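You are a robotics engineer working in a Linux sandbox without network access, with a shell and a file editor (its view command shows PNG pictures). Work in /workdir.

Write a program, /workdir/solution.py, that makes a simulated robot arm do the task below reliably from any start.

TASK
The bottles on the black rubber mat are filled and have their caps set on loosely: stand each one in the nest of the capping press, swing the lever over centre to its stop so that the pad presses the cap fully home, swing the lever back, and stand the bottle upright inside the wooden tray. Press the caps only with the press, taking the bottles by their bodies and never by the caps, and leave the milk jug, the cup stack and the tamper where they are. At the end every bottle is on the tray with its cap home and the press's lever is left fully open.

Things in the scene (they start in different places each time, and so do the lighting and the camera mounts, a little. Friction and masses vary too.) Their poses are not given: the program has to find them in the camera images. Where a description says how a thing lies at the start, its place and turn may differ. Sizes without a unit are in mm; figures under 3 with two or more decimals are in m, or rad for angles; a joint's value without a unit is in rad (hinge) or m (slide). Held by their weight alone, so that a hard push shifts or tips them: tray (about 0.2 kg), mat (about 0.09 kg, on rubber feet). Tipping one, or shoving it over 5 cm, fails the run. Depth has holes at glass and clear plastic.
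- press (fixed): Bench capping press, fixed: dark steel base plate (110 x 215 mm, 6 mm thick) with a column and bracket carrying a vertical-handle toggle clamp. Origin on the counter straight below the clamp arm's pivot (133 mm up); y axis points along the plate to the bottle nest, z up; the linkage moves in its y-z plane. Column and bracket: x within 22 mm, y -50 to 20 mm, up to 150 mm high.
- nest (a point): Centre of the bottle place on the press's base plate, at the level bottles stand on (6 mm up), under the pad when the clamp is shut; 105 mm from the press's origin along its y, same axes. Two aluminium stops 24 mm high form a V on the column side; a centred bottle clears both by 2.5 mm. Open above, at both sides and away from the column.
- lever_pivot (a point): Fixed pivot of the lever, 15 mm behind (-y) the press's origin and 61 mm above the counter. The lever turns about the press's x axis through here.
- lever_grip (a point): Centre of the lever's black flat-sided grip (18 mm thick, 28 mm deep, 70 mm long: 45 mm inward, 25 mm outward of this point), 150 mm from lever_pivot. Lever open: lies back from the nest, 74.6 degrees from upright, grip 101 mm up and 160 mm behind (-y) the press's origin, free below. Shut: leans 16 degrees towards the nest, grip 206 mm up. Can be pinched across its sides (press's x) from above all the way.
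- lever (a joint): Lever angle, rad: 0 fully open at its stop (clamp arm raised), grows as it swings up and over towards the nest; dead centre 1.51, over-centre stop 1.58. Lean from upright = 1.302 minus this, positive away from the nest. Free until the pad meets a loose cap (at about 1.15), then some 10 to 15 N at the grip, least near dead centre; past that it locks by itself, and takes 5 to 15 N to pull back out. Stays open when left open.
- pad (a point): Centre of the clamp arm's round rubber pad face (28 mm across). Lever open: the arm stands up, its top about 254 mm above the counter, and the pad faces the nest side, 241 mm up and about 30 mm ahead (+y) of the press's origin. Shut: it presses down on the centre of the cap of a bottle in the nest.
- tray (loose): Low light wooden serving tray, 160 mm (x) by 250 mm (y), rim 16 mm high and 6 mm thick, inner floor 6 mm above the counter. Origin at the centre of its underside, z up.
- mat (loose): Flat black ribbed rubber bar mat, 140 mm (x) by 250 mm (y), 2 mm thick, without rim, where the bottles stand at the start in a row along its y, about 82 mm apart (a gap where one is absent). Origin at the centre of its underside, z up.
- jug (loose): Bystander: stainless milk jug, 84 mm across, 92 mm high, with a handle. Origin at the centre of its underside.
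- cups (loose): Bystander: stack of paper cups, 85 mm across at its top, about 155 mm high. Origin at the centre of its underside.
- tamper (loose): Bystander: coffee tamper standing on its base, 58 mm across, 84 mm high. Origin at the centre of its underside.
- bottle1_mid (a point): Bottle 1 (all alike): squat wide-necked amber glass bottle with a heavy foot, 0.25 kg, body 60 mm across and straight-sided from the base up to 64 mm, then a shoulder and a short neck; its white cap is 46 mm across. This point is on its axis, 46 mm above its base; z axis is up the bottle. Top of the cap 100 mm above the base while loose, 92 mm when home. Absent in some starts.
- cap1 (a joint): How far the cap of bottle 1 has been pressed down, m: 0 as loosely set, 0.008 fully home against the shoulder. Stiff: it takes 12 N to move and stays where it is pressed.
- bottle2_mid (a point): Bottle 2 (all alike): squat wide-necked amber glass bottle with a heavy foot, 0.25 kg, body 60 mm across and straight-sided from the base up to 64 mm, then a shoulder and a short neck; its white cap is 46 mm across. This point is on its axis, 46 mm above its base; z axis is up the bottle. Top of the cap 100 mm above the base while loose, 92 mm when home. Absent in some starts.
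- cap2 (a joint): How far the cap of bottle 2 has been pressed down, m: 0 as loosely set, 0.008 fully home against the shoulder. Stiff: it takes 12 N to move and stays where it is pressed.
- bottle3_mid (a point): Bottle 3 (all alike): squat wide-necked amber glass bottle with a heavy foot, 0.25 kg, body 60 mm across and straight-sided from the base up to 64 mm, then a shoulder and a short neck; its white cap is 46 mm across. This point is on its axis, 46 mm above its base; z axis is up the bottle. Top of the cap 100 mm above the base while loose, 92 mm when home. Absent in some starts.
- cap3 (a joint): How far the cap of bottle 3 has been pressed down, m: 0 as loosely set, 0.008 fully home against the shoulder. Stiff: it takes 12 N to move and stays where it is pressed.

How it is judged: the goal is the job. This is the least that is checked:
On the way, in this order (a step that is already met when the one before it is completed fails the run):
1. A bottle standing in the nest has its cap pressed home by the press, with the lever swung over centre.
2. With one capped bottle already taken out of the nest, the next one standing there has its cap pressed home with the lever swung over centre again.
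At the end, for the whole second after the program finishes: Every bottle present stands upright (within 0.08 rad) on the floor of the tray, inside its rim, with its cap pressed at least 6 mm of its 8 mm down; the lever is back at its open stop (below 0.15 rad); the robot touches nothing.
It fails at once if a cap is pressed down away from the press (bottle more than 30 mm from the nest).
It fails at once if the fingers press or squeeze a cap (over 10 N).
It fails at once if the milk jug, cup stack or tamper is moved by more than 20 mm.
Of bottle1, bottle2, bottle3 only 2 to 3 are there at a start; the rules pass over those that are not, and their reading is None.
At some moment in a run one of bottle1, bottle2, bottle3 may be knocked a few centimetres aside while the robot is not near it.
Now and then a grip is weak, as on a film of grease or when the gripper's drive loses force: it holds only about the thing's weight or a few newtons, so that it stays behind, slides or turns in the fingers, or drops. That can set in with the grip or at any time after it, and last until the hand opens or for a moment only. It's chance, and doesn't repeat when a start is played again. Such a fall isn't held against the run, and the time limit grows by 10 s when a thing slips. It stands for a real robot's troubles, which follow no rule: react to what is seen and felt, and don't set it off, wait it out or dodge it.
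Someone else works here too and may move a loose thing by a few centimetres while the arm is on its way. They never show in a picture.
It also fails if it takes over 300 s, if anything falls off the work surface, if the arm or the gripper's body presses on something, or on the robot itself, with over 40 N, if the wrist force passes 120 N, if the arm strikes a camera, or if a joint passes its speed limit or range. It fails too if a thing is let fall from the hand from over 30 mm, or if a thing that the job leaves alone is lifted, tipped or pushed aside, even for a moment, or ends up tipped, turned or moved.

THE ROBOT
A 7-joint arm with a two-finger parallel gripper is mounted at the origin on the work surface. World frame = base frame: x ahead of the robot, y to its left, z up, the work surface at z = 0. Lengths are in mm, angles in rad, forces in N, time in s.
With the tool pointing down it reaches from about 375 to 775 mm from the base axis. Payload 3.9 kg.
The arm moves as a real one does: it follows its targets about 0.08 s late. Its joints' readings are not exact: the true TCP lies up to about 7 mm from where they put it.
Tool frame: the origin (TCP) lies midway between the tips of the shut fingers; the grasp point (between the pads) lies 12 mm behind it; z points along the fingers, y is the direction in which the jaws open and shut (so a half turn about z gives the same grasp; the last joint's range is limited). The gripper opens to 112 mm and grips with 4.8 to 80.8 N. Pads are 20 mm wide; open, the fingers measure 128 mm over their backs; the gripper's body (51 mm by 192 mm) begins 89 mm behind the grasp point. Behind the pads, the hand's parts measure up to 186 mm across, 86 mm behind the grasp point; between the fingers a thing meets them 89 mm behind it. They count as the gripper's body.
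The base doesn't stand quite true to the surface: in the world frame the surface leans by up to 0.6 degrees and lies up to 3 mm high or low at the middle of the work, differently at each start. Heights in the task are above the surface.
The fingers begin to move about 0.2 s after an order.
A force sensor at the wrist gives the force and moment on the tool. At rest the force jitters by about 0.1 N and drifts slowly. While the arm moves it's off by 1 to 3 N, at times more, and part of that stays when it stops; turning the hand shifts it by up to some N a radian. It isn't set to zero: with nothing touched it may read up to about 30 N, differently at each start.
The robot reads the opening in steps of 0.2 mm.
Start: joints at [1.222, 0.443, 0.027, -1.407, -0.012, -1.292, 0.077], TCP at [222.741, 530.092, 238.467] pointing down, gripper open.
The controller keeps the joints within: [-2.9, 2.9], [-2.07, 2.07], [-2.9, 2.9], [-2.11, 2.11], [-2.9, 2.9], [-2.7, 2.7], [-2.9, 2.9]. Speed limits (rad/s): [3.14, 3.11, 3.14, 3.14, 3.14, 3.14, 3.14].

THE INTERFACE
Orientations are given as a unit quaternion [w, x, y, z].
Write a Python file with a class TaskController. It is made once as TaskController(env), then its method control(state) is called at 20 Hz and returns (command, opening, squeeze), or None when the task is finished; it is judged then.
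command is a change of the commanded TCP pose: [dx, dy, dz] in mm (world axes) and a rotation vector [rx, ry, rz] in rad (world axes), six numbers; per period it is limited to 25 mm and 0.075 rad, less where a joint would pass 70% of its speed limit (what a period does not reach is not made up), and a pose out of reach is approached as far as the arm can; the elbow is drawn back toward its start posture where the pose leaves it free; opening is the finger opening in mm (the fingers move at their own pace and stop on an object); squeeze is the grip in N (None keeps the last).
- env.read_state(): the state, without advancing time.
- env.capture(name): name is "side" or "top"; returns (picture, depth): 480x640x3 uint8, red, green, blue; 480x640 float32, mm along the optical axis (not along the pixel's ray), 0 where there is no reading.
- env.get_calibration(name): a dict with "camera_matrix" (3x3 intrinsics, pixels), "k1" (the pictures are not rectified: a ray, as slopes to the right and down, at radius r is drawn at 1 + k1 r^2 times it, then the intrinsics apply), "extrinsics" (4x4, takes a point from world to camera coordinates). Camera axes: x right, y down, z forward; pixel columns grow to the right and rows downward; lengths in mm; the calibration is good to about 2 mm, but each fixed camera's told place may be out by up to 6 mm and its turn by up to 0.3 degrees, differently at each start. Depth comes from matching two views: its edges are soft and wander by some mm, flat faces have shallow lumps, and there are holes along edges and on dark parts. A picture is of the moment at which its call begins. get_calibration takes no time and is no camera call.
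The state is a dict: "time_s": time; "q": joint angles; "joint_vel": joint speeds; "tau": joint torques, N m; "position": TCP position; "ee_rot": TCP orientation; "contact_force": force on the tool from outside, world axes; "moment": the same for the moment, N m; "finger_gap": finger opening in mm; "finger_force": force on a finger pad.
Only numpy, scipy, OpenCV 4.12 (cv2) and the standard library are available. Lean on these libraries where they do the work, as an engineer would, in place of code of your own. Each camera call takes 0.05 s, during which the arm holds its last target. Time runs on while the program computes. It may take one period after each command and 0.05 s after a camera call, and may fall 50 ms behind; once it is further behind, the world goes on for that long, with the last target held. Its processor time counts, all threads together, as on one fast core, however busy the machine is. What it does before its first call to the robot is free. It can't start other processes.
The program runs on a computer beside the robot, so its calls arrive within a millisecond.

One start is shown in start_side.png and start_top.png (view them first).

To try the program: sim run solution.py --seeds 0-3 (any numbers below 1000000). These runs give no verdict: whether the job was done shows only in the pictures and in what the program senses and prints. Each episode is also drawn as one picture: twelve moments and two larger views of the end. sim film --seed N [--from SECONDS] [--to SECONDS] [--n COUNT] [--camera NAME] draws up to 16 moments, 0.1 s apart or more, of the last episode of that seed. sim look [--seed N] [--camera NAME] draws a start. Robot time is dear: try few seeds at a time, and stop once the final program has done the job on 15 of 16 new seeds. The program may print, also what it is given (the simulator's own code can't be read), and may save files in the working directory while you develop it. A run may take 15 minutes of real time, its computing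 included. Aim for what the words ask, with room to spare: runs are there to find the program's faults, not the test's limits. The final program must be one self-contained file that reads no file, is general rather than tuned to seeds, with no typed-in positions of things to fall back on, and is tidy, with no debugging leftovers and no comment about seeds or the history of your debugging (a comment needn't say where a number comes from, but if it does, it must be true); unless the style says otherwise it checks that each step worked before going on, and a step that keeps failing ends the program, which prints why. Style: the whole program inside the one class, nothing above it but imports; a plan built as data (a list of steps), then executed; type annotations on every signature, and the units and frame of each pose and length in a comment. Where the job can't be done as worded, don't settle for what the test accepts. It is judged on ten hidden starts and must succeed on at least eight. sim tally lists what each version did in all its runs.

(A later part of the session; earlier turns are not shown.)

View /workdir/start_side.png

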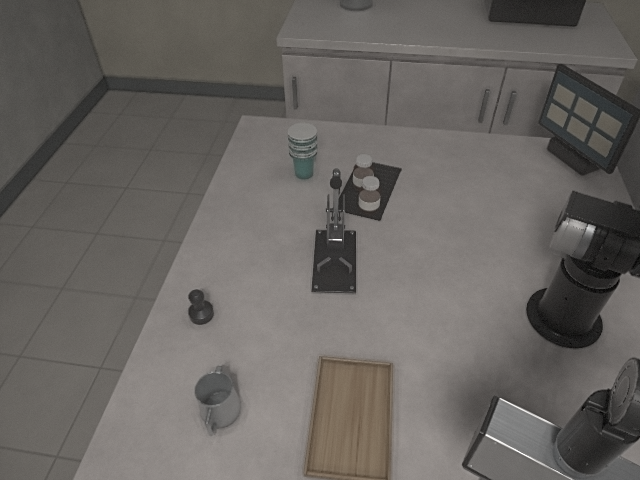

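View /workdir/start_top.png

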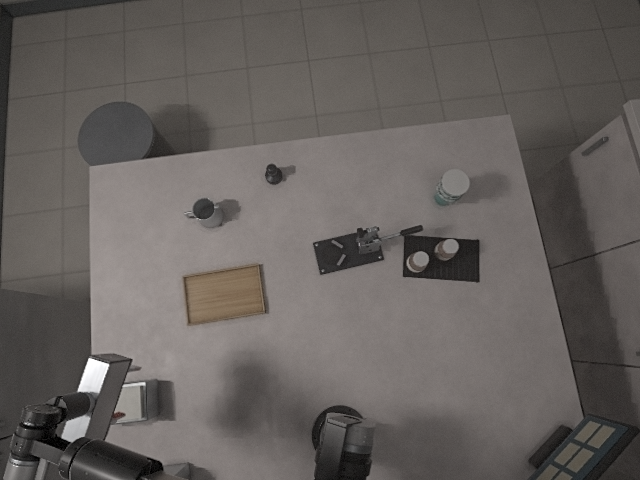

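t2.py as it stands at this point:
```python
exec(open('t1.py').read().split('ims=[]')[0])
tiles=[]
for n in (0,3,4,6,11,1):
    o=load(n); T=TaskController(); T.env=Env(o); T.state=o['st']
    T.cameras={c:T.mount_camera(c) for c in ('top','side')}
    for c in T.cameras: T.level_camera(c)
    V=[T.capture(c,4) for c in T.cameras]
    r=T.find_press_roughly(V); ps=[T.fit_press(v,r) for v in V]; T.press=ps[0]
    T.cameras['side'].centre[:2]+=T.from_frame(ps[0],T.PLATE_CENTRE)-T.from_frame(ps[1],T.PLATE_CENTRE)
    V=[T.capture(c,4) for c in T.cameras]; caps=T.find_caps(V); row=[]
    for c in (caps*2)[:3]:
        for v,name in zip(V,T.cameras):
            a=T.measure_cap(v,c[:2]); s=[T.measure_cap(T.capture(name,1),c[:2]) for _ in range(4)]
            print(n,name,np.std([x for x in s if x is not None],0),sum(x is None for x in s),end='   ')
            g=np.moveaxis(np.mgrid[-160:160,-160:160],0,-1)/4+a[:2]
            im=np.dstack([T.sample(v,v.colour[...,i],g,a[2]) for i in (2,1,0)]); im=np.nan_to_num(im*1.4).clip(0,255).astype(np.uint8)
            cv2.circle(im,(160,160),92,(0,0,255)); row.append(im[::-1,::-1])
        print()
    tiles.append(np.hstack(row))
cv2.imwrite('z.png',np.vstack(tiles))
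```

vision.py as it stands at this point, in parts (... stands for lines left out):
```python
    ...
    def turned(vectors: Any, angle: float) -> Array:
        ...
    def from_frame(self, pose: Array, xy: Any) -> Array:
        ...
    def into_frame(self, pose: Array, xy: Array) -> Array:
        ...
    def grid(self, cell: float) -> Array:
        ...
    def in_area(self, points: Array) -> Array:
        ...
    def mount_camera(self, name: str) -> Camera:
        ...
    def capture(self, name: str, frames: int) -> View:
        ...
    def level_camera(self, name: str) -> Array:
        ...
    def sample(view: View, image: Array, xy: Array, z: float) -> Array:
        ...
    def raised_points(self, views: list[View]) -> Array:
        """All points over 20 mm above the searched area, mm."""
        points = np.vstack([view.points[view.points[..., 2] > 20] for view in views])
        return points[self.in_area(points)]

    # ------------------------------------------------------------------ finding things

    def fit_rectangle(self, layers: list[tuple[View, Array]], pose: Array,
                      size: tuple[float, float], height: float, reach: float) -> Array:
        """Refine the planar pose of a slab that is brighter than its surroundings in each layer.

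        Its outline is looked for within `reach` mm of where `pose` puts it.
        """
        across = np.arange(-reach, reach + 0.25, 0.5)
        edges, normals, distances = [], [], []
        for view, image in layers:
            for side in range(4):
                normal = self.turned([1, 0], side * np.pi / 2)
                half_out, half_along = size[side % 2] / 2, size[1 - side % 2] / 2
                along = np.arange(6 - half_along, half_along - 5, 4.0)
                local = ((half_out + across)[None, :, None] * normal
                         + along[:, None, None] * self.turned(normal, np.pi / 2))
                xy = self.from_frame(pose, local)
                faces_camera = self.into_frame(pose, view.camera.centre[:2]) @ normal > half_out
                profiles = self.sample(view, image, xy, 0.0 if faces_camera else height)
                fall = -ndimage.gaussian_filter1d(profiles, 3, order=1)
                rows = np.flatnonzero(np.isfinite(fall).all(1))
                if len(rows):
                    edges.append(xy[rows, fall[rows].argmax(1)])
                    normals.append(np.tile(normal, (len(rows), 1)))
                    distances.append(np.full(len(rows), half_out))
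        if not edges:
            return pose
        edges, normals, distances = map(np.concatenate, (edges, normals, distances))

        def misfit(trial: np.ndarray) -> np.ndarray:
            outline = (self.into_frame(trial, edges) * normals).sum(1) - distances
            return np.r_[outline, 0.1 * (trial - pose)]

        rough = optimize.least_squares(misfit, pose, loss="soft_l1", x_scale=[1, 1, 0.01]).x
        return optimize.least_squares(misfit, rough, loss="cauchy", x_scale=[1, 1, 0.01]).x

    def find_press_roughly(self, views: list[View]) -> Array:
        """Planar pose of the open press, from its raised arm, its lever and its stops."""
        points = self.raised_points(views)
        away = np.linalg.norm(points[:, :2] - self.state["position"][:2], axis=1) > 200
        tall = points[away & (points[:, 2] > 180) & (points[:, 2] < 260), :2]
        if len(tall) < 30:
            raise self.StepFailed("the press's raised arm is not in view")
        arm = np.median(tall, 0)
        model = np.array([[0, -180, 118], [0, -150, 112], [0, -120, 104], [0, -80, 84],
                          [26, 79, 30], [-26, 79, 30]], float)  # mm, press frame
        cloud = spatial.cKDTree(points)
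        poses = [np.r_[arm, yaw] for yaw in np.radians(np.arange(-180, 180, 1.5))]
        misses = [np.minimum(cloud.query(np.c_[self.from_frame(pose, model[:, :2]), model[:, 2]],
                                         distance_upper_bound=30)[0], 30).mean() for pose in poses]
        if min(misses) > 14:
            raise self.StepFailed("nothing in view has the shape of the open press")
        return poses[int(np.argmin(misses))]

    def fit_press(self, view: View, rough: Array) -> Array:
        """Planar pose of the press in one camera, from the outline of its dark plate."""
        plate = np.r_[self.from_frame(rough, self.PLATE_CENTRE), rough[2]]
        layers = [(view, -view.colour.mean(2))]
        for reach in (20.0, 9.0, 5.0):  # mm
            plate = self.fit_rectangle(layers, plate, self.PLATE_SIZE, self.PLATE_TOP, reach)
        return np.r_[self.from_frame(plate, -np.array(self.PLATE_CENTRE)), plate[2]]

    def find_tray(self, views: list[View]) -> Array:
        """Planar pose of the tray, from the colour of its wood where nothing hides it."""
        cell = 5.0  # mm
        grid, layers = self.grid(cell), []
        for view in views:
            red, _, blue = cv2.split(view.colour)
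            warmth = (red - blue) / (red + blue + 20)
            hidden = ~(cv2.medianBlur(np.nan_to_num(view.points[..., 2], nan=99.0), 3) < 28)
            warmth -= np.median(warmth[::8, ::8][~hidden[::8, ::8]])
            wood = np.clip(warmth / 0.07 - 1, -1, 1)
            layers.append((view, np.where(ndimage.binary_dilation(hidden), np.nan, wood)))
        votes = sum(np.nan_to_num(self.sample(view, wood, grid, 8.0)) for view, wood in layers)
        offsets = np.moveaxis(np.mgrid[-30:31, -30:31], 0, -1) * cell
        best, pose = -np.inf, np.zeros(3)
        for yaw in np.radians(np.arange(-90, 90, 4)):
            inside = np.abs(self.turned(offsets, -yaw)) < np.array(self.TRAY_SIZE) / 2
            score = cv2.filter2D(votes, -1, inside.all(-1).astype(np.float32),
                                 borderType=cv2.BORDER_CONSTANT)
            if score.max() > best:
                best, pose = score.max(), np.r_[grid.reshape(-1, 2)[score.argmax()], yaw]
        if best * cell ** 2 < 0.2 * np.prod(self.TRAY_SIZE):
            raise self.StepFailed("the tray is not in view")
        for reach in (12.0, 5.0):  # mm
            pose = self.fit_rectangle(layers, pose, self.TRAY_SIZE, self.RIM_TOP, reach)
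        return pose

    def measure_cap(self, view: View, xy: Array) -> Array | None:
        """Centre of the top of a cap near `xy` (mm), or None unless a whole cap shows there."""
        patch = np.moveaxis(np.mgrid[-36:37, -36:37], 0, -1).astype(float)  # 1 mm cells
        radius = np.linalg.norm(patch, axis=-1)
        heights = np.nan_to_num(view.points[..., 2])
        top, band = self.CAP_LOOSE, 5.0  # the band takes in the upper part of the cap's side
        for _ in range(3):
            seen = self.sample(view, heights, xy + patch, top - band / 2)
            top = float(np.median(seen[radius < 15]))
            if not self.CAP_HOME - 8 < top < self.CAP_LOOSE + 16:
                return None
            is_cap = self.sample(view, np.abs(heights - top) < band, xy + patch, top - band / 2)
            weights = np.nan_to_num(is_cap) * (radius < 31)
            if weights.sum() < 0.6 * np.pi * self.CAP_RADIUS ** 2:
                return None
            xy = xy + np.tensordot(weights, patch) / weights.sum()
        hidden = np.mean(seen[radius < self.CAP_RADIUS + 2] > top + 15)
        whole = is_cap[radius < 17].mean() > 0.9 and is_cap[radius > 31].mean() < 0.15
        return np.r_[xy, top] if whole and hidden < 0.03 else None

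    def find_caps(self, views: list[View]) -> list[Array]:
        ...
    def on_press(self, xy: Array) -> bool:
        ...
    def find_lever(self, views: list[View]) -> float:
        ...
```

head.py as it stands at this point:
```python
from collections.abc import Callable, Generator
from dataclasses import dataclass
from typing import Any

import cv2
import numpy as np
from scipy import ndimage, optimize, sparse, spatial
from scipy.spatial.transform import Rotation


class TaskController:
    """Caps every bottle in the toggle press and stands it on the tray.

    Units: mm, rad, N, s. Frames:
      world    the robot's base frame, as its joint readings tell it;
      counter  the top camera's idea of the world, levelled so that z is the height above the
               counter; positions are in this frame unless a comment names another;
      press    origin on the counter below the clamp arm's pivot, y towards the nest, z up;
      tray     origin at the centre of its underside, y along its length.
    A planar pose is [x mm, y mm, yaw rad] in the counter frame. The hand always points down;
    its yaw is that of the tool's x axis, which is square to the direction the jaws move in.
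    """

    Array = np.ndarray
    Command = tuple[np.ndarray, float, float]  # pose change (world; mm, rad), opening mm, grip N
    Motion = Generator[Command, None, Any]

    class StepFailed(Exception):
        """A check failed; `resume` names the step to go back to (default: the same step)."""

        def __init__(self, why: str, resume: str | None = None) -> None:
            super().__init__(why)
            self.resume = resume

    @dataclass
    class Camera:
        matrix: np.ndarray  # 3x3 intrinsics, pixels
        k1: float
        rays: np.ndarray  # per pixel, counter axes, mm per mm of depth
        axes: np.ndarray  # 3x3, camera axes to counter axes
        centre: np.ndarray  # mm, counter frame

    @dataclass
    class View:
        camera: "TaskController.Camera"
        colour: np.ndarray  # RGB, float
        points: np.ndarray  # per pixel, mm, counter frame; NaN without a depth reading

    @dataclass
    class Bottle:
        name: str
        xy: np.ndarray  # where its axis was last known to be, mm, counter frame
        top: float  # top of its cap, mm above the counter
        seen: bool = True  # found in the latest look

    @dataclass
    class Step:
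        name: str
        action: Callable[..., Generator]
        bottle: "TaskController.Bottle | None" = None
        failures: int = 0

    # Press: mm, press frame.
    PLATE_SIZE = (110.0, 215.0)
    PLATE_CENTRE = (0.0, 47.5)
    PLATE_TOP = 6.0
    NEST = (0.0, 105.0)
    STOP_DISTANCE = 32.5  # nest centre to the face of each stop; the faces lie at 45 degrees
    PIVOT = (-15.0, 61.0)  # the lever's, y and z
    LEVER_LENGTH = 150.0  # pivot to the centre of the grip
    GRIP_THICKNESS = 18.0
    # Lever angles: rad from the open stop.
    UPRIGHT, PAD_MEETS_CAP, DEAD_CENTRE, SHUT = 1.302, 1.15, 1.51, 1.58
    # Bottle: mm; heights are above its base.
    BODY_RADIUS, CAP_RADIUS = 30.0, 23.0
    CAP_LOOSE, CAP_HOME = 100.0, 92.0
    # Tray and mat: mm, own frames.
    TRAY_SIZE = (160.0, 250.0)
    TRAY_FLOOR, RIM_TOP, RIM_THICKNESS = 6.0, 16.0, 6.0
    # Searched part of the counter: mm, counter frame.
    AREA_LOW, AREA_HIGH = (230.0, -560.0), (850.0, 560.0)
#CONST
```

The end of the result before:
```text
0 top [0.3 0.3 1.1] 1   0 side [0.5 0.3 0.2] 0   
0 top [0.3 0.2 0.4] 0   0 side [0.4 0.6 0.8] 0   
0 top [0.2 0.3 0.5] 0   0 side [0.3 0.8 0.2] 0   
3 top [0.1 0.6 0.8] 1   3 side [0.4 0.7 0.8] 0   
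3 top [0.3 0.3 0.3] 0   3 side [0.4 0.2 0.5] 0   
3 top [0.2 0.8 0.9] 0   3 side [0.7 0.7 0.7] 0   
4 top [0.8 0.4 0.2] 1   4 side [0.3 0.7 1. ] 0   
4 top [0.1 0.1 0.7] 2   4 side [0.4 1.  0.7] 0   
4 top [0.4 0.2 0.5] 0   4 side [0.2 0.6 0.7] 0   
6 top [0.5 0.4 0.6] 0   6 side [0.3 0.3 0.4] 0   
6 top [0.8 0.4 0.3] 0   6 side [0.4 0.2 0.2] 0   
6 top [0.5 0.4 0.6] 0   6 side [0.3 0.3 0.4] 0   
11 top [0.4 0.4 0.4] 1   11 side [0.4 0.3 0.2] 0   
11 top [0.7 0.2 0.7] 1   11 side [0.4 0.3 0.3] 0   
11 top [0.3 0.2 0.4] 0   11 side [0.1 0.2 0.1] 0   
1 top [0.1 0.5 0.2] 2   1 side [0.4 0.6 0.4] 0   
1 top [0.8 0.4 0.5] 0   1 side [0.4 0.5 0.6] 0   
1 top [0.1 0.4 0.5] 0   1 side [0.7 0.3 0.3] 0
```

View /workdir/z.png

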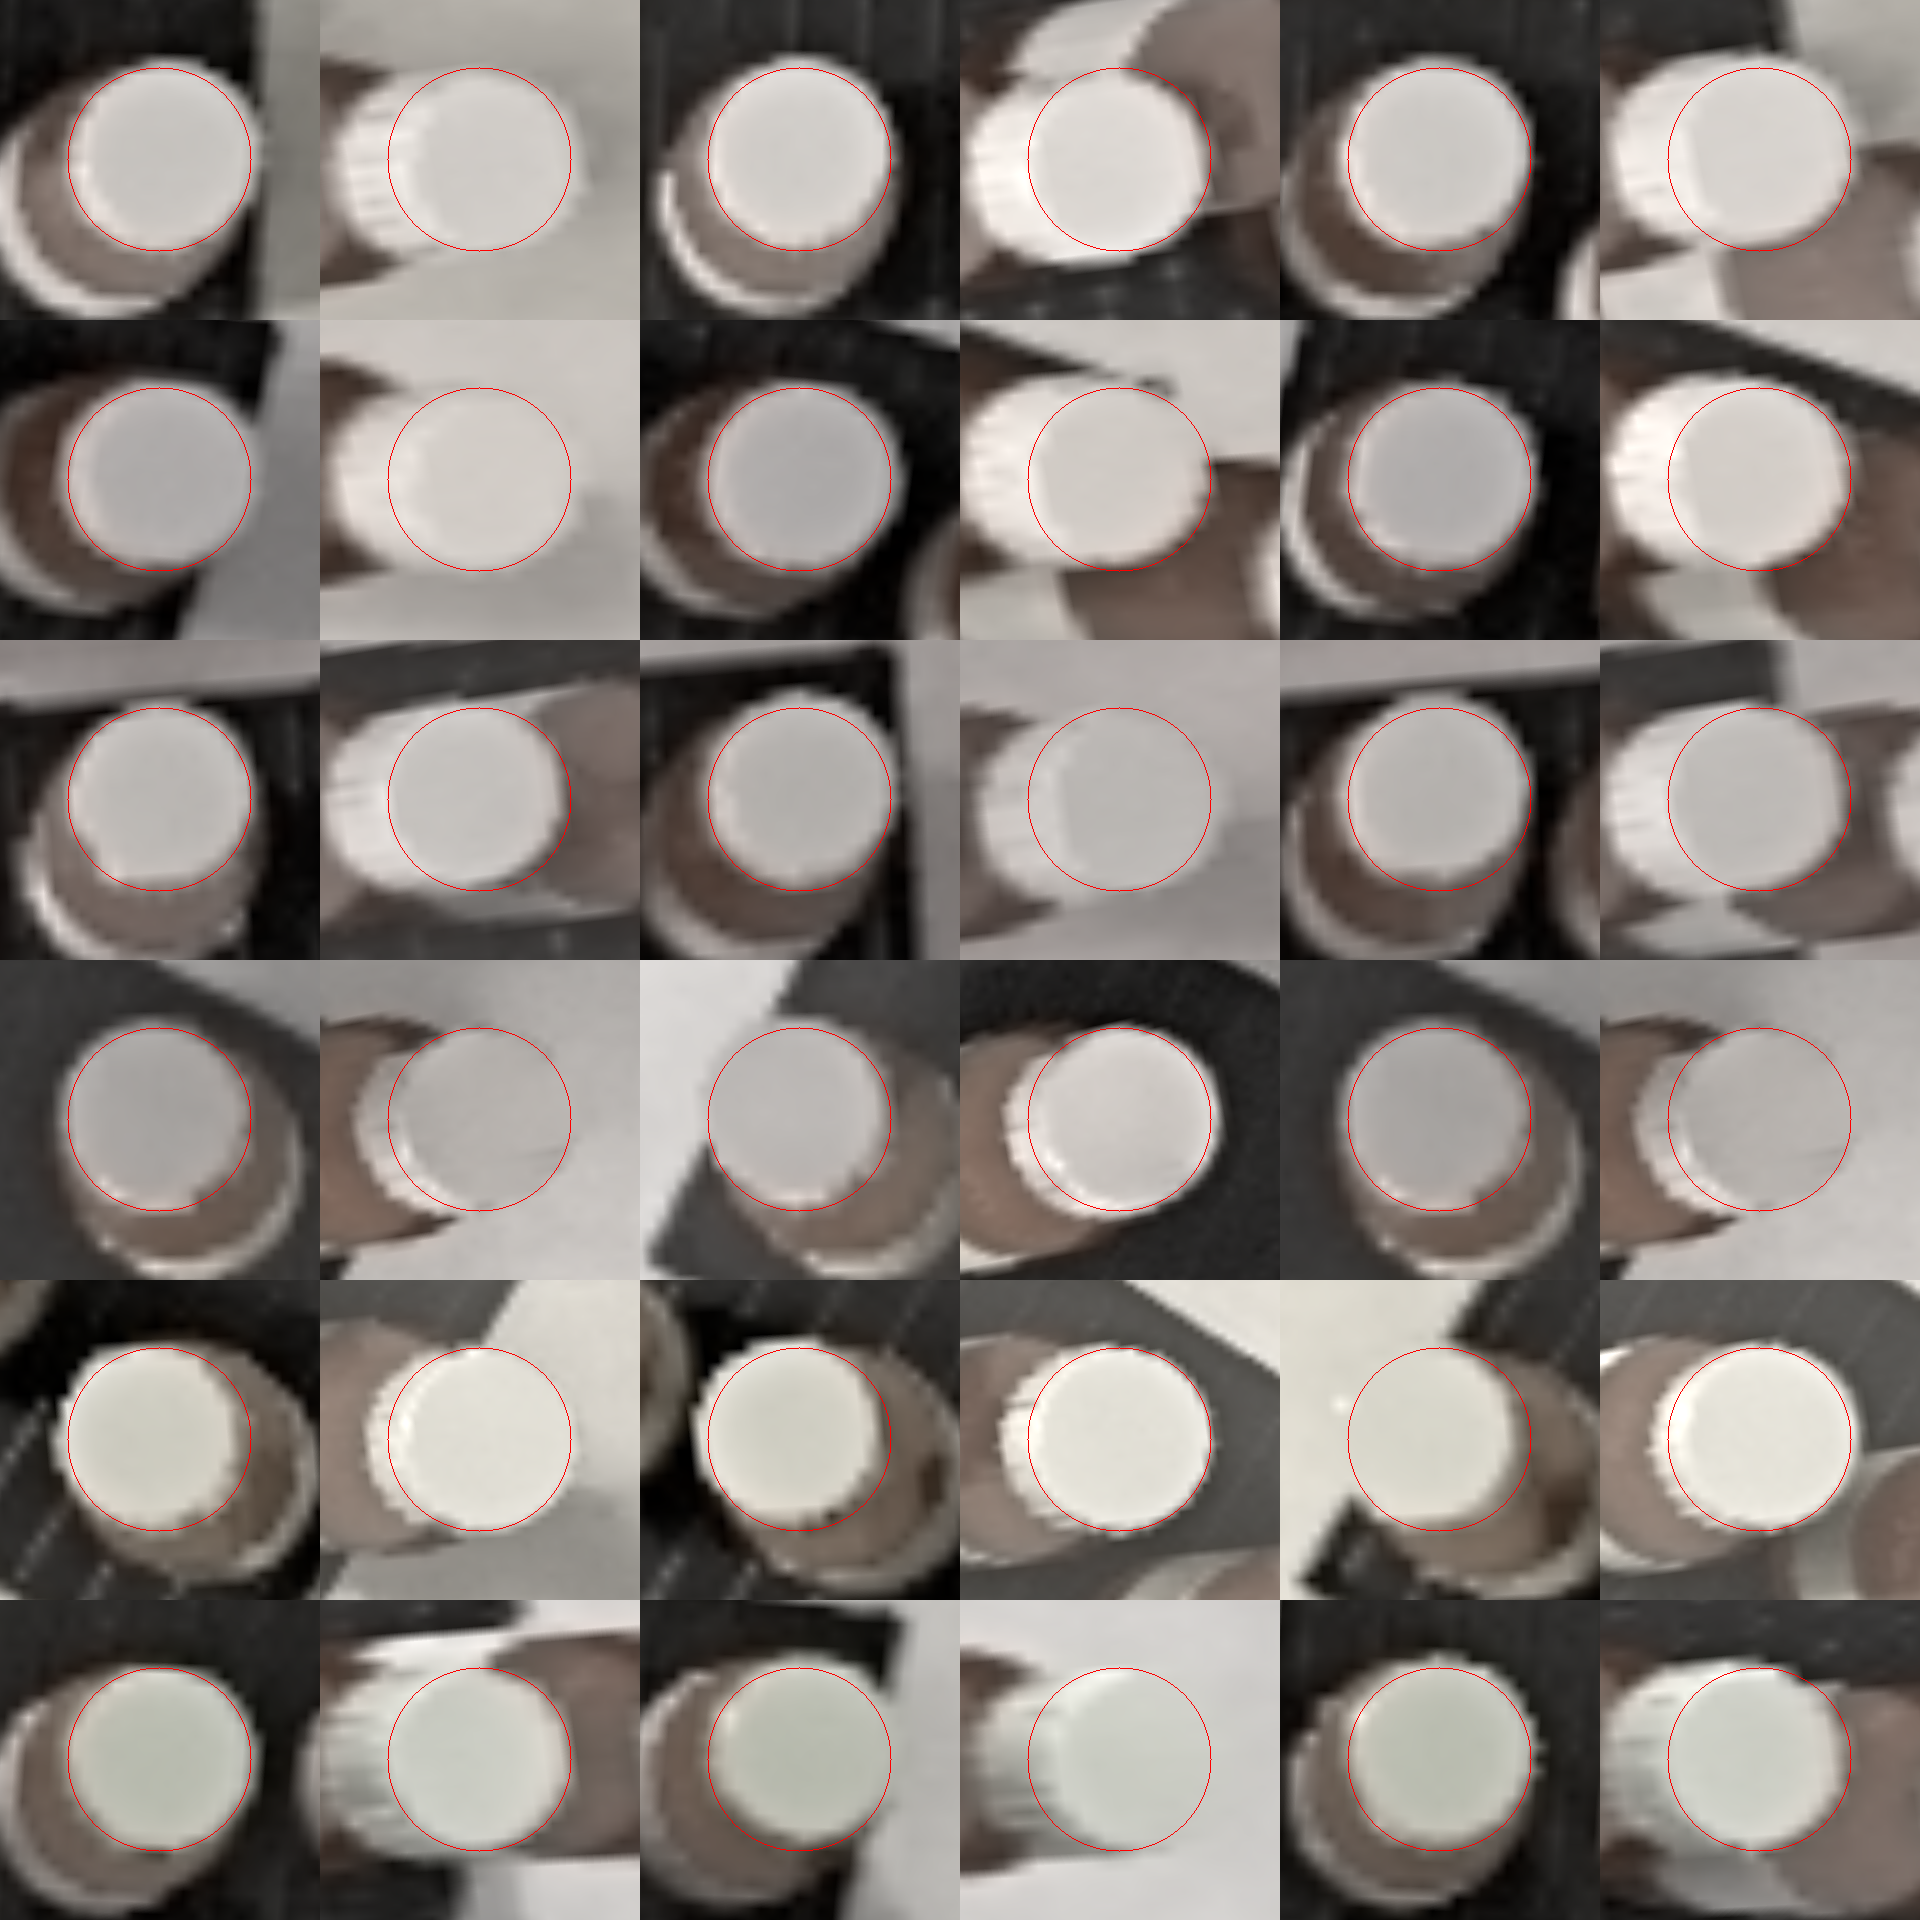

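```bash
cd /workdir; python3 - <<'E'
s=open('vision.py').read()
a=s.index('    def fit_rectangle'); b=s.index('    def find_press_roughly')
s=s[:a]+'''    def fit_outline(self, layers: list[tuple[View, Array]], pose: Array, outline: Array,
                    span: tuple[float, float], reach: float) -> Array:
        """Refine the planar pose of a prism that is brighter than its surroundings in each layer.

        `outline` has rows [x, y, normal x, normal y] (mm, the prism's frame), `span` the heights
        of its bottom and top (mm). Its silhouette is looked for within `reach` mm of `pose`.
        """
        across = np.arange(-reach, reach + 0.25, 0.5)
        xy = self.from_frame(pose, outline[:, None, :2] + across[:, None] * outline[:, None, 2:])
        found = []
        for view, image in layers:
            to_camera = self.into_frame(pose, view.camera.centre[:2]) - outline[:, :2]
            faces_camera = (to_camera * outline[:, 2:]).sum(1, keepdims=True) > 0
            profiles = np.where(faces_camera, *(self.sample(view, image, xy, z) for z in span))
            fall = -ndimage.gaussian_filter1d(profiles, 3, order=1)
            rows = np.flatnonzero(np.isfinite(fall).all(1))
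            found.append(np.c_[outline[rows], xy[rows, fall[rows].argmax(1)], fall[rows].max(1)])
        found = np.vstack(found)
        if len(found) < 10:
            return pose
        found = found[found[:, 6] >= 0.3 * np.median(found[:, 6])]  # drop edges without contrast
        points, normals, edges = found[:, :2], found[:, 2:4], found[:, 4:6]

        def misfit(trial: np.ndarray) -> np.ndarray:
            outward = ((self.into_frame(trial, edges) - points) * normals).sum(1)
            return np.r_[outward, (trial - pose) * [0.1, 0.1, 20.0]]

        rough = optimize.least_squares(misfit, pose, loss="soft_l1", x_scale=[1, 1, 0.01]).x
        return optimize.least_squares(misfit, rough, loss="cauchy", x_scale=[1, 1, 0.01]).x

    def rectangle(self, size: tuple[float, float]) -> Array:
        """Outline of a centred rectangle: rows [x mm, y mm, normal x, normal y]."""
        rows = []
        for side in range(4):
            out, along = size[side % 2] / 2, size[1 - side % 2] / 2
            rows += [self.turned([[out, s], [1, 0]], side * np.pi / 2).ravel()
                     for s in np.arange(6 - along, along - 5, 4.0)]
        return np.array(rows)

'''+s[b:]
s=s.replace('''plate = self.fit_rectangle(layers, plate, self.PLATE_SIZE, self.PLATE_TOP, reach)''','''plate = self.fit_outline(layers, plate, self.rectangle(self.PLATE_SIZE),
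                                     (0.0, self.PLATE_TOP), reach)''')
s=s.replace('''pose = self.fit_rectangle(layers, pose, self.TRAY_SIZE, self.RIM_TOP, reach)''','''pose = self.fit_outline(layers, pose, self.rectangle(self.TRAY_SIZE),
                                    (0.0, self.RIM_TOP), reach)''')
s=s.replace('''        whole = is_cap[radius < 17].mean() > 0.9 and is_cap[radius > 31].mean() < 0.15
        return np.r_[xy, top] if whole and hidden < 0.03 else None
''','''        if hidden > 0.03 or is_cap[radius < 15].mean() < 0.85 or is_cap[radius > 31].mean() > 0.15:
            return None
        # Depth edges wander, so the centre is taken from the white silhouette.
        normals = np.array([self.turned([1, 0], angle) for angle in np.radians(range(0, 360, 9))])
        pose = self.fit_outline([(view, view.colour[..., 2])], np.r_[xy, 0.0],
                                np.c_[self.CAP_RADIUS * normals, normals],
                                (top - self.CAP_SIDE, top), 7.0)
        return np.r_[pose[:2], top]
''')
open('vision.py','w').write(s)
h=open('head.py').read().replace("    CAP_LOOSE, CAP_HOME = 100.0, 92.0\n","    CAP_LOOSE, CAP_HOME = 100.0, 92.0\n    CAP_SIDE = 14.0  # height of the cap's side wall\n"); open('head.py','w').write(h)
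E
OMP_NUM_THREADS=1 OPENBLAS_NUM_THREADS=1 python3 t1.py; python3 t2.py >/dev/null
```

View /workdir/z.png

```text
0 press [697.  -39.7  -6.6] [-7.2  2.7 -0.9] [-7.  -1.8 -0.1] tray [545.  204.8  -4.7] [-0.5  2.9  0.1] lever 0.011 [186.4  22.3 111.   75.7]
     [ 502.  -290.3  102.4] [ 501.5 -290.8  101.9] [1.  0.9 1.1]
     [ 505.3 -127.   103.4] [ 505.4 -127.8  103.2] [-0.1  1.4  0.3]
     [ 527.9 -213.8  102.4] [ 527.7 -213.9  102.6] [ 0.5  0.1 -0.4]
1 press [563.3  69.3   3.5] [ 0.5  4.3 -0.5] [  3.2 -13.2  -0.3] tray [329.4 390.2   0.4] [-0.1  6.8  0.1] lever 0.019 [167.8  16.  123.4 112.1]
     [ 434.9 -245.1  101.9] [ 436.  -245.8  102.3] [-2.1  1.5 -0.8]
     [ 439.4 -328.4  101.5] [ 439.8 -328.7  102.1] [-1.   0.6 -1.1]
     [ 445.5 -159.3  101.8] [ 445.9 -160.2  101.4] [-1.   2.7  1.3]
2 press [622.3  83.5   7. ] [-1.6  8.7 -1. ] [0.3 1.1 0.2] tray [ 364.7 -222.5   -2.4] [2.9 3.4 0.1] lever 0.018 [152.7  17.3 106.3  65.7]
     [432.1 298.4 102. ] [432.3 298.8 102.7] [-0.4 -1.4 -2.2]
     [444.8 383.6 103. ] [446.1 384.9 102.1] [-1.9 -1.9  1.3]
3 press [610.5  66.8   5.4] [-1.5 13.6 -0.9] [ 1.8 -0.2 -0. ] tray [440.7 399.9  -3.4] [-3.6  4.2  0.5] lever 0.024 [202.3  19.6 132.8 101.8]
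     [ 386.1 -362.   103.2] [ 384.9 -364.8  103.4] [ 2.5  5.6 -0.3]
     [ 412.8 -286.9  102. ] [ 412.3 -289.4  101.4] [1.4 7.4 1.7]
     [ 433.4 -199.6  102.6] [ 432.9 -202.9  102.1] [1.1 6.7 1. ]
4 press [653.1  37.9  19.5] [ 0.2  7.7 -3. ] [4.6 0.1 0.2] tray [490.6 369.   -0.6] [-5.4 -0.9  0.5] lever 0.021 [154.4  18.6 119.2  80.1]
     [ 572.7 -118.6  103.1] [ 572.1 -118.5  102.5] [ 1.1 -0.1  1.2]
     [ 578.6 -279.9  101.5] [ 577.3 -278.9  100.8] [ 2.6 -1.9  1.3]
     [ 579.3 -206.3  103.3] [ 578.4 -206.2  102.9] [ 1.7 -0.1  0.8]
5 press [575.5 -38.5  -1.7] [-2.1 11.   0.2] [-0.9  4.8 -0.3] tray [490.2 347.9   0.3] [-1.5  0.6  0. ] lever 0.002 [165.4  18.3 103.9  77.9]
     [ 397.1 -393.5  102. ] [ 397.3 -393.7  102.1] [-0.8  0.7 -0.3]
     [ 429.9 -319.3  101.8] [ 430.1 -319.9  101.7] [-0.4  1.3  0.4]
     [ 473.8 -253.1  103. ] [ 473.8 -254.   102.9] [-0.2  1.8  0.4]
6 press [664.   -4.1 -14.6] [-1.3  9.8 -0.4] [ 1.2  6.2 -0.4] tray [ 514.4 -326.5    3.5] [0.4 7.  0.9] lever 0.020 [166.1  16.9 103.8  55.7]
     [532.1 115.1 103.2] [531.7 114.3 103.7] [ 0.8  1.7 -1.2]
     [565.1 275.7 102. ] [564.8 276.2 102.2] [ 1.  -1.4 -0.6]
7 press [558.9  58.4  -4.2] [ 0.1 15.1  1.2] [ 2.1  4.2 -0.2] tray [339.4 417.8  -1.9] [0.5 1.  0. ] lever 0.019 [166.2  16.6  97.3  80.1]
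     [ 506.2 -253.9  102.7] [ 506.1 -254.2  102.9] [ 0.3  0.7 -0.6]
     [ 548.7 -413.6  102.1] [ 548.  -412.8  103.1] [ 1.4 -1.7 -2.1]
     [ 552.5 -328.8  102.3] [ 551.9 -329.5  102.3] [1.1 1.4 0.1]
8 press [578.4  15.3  -9.4] [-4.4  4.8  0.4] [-5.2 -4.4 -0. ] tray [ 436.5 -290.    -2.4] [3.3 4.9 0.1] lever 0.013 [156.2  16.6 102.3  69.9]
     [413.2 163.8 103. ] [413.1 164.2 103.7] [ 0.4 -1.2 -2.2]
     [433.3 322.1 102.7] [433.3 324.5 102.7] [-0.  -3.6  0.1]
9 press [594.5   7.3  -8.4] [-5.2  9.2  2.4] [-5.7  4.7  0.1] tray [ 392.5 -373.5   -3.7] [ 2.5  1.8 -0.2] lever 0.010 [154.3  17.2 102.1  87.6]
     [485.3 253.  101.9] [486.3 254.1 102. ] [-1.4 -1.7 -0.2]
     [517.1 338.5 103. ] [518.7 339.6 103.9] [-3.1 -2.2 -1.8]
10 press [675.3 -61.4 -19.5] [-1.7 10.1 -0. ] [-1.1  6.8  0.2] tray [560.2 356.   -1.6] [-1.7  0.4 -0.5] lever 0.008 [156.2  17.3  99.4  57.2]
     [ 469.3 -313.3  103.5] [ 469.  -314.2  103.3] [0.9 2.8 0.7]
     [ 479.9 -386.9  101.8] [ 479.1 -387.4  101.7] [1.5 0.8 0.3]
11 press [ 583.8 -132.1  -35.1] [ 8.1  4.2 -2.4] [12.8  0.2 -0.1] tray [ 354.7 -237.3    0.3] [ 0.5  4.1 -0.1] lever 0.006 [159.2  17.2 110.1 105.6]
     [416.7 207.8 102.2] [416.7 207.3 101.4] [-0.1  0.9  1.6]
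     [474.  278.1 102.3] [474.2 277.7 102.2] [-0.4  0.8  0.3]
     [501.3 353.6 101.7] [501.7 353.9 101.9] [-0.6 -0.4 -0.1]
```

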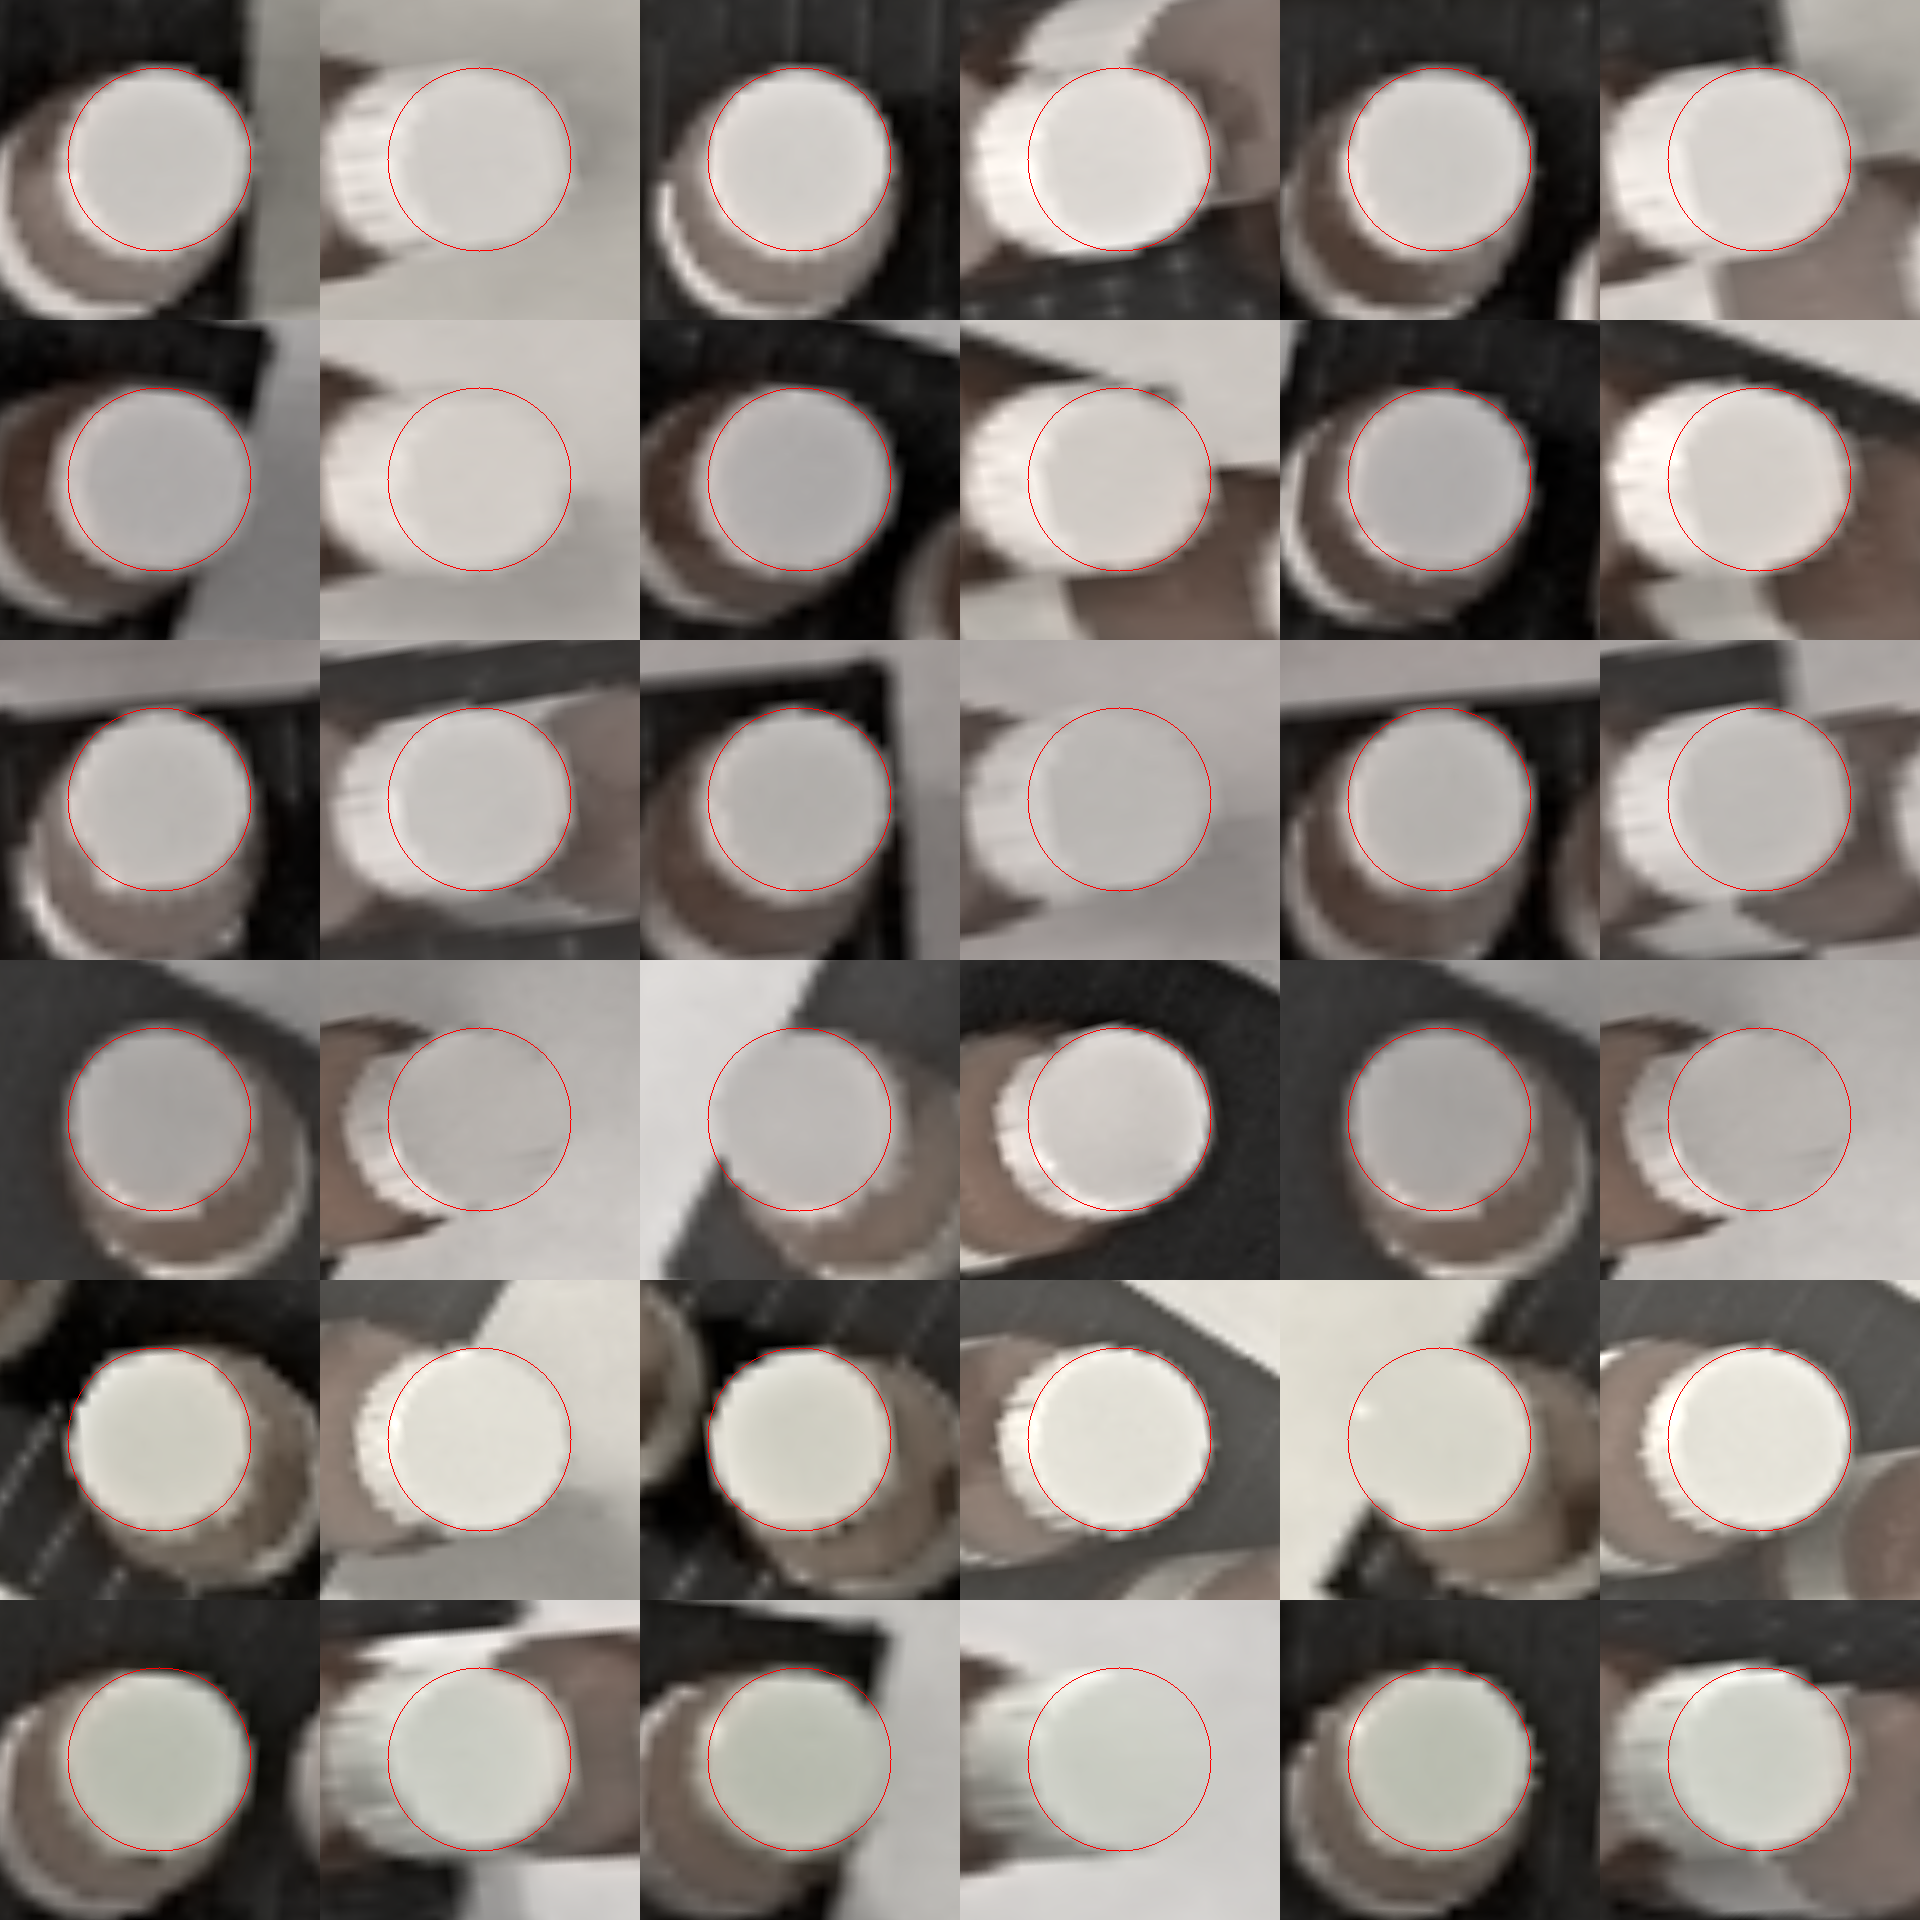

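```bash
cd /workdir; cat > t3.py <<'E'
exec(open('t1.py').read().split('ims=[]')[0])
tiles=[]
for n in (3,1,8,11,6):
    o=load(n); T=TaskController(); T.env=Env(o); T.state=o['st']
    T.cameras={c:T.mount_camera(c) for c in ('top','side')}
    for c in T.cameras: T.level_camera(c)
    V=[T.capture(c,4) for c in T.cameras]
    r=T.find_press_roughly(V); ps=[T.fit_press(v,r) for v in V]; row=[]
    for v,p in zip(V,ps):
        g=T.from_frame(p,np.moveaxis(np.mgrid[-200:200,-240:540],0,-1)/3)
        im=np.dstack([T.sample(v,v.colour[...,i],g,6) for i in (2,1,0)]); im=np.nan_to_num(im*1.5).clip(0,255).astype(np.uint8)
        cv2.rectangle(im,(60,35),(705,365),(0,0,255)); cv2.circle(im,(555,200),97,(0,255,0)); row.append(im)
    tiles.append(np.hstack(row))
cv2.imwrite('z.png',np.vstack(tiles))
E
python3 t3.py
```

View /workdir/z.png

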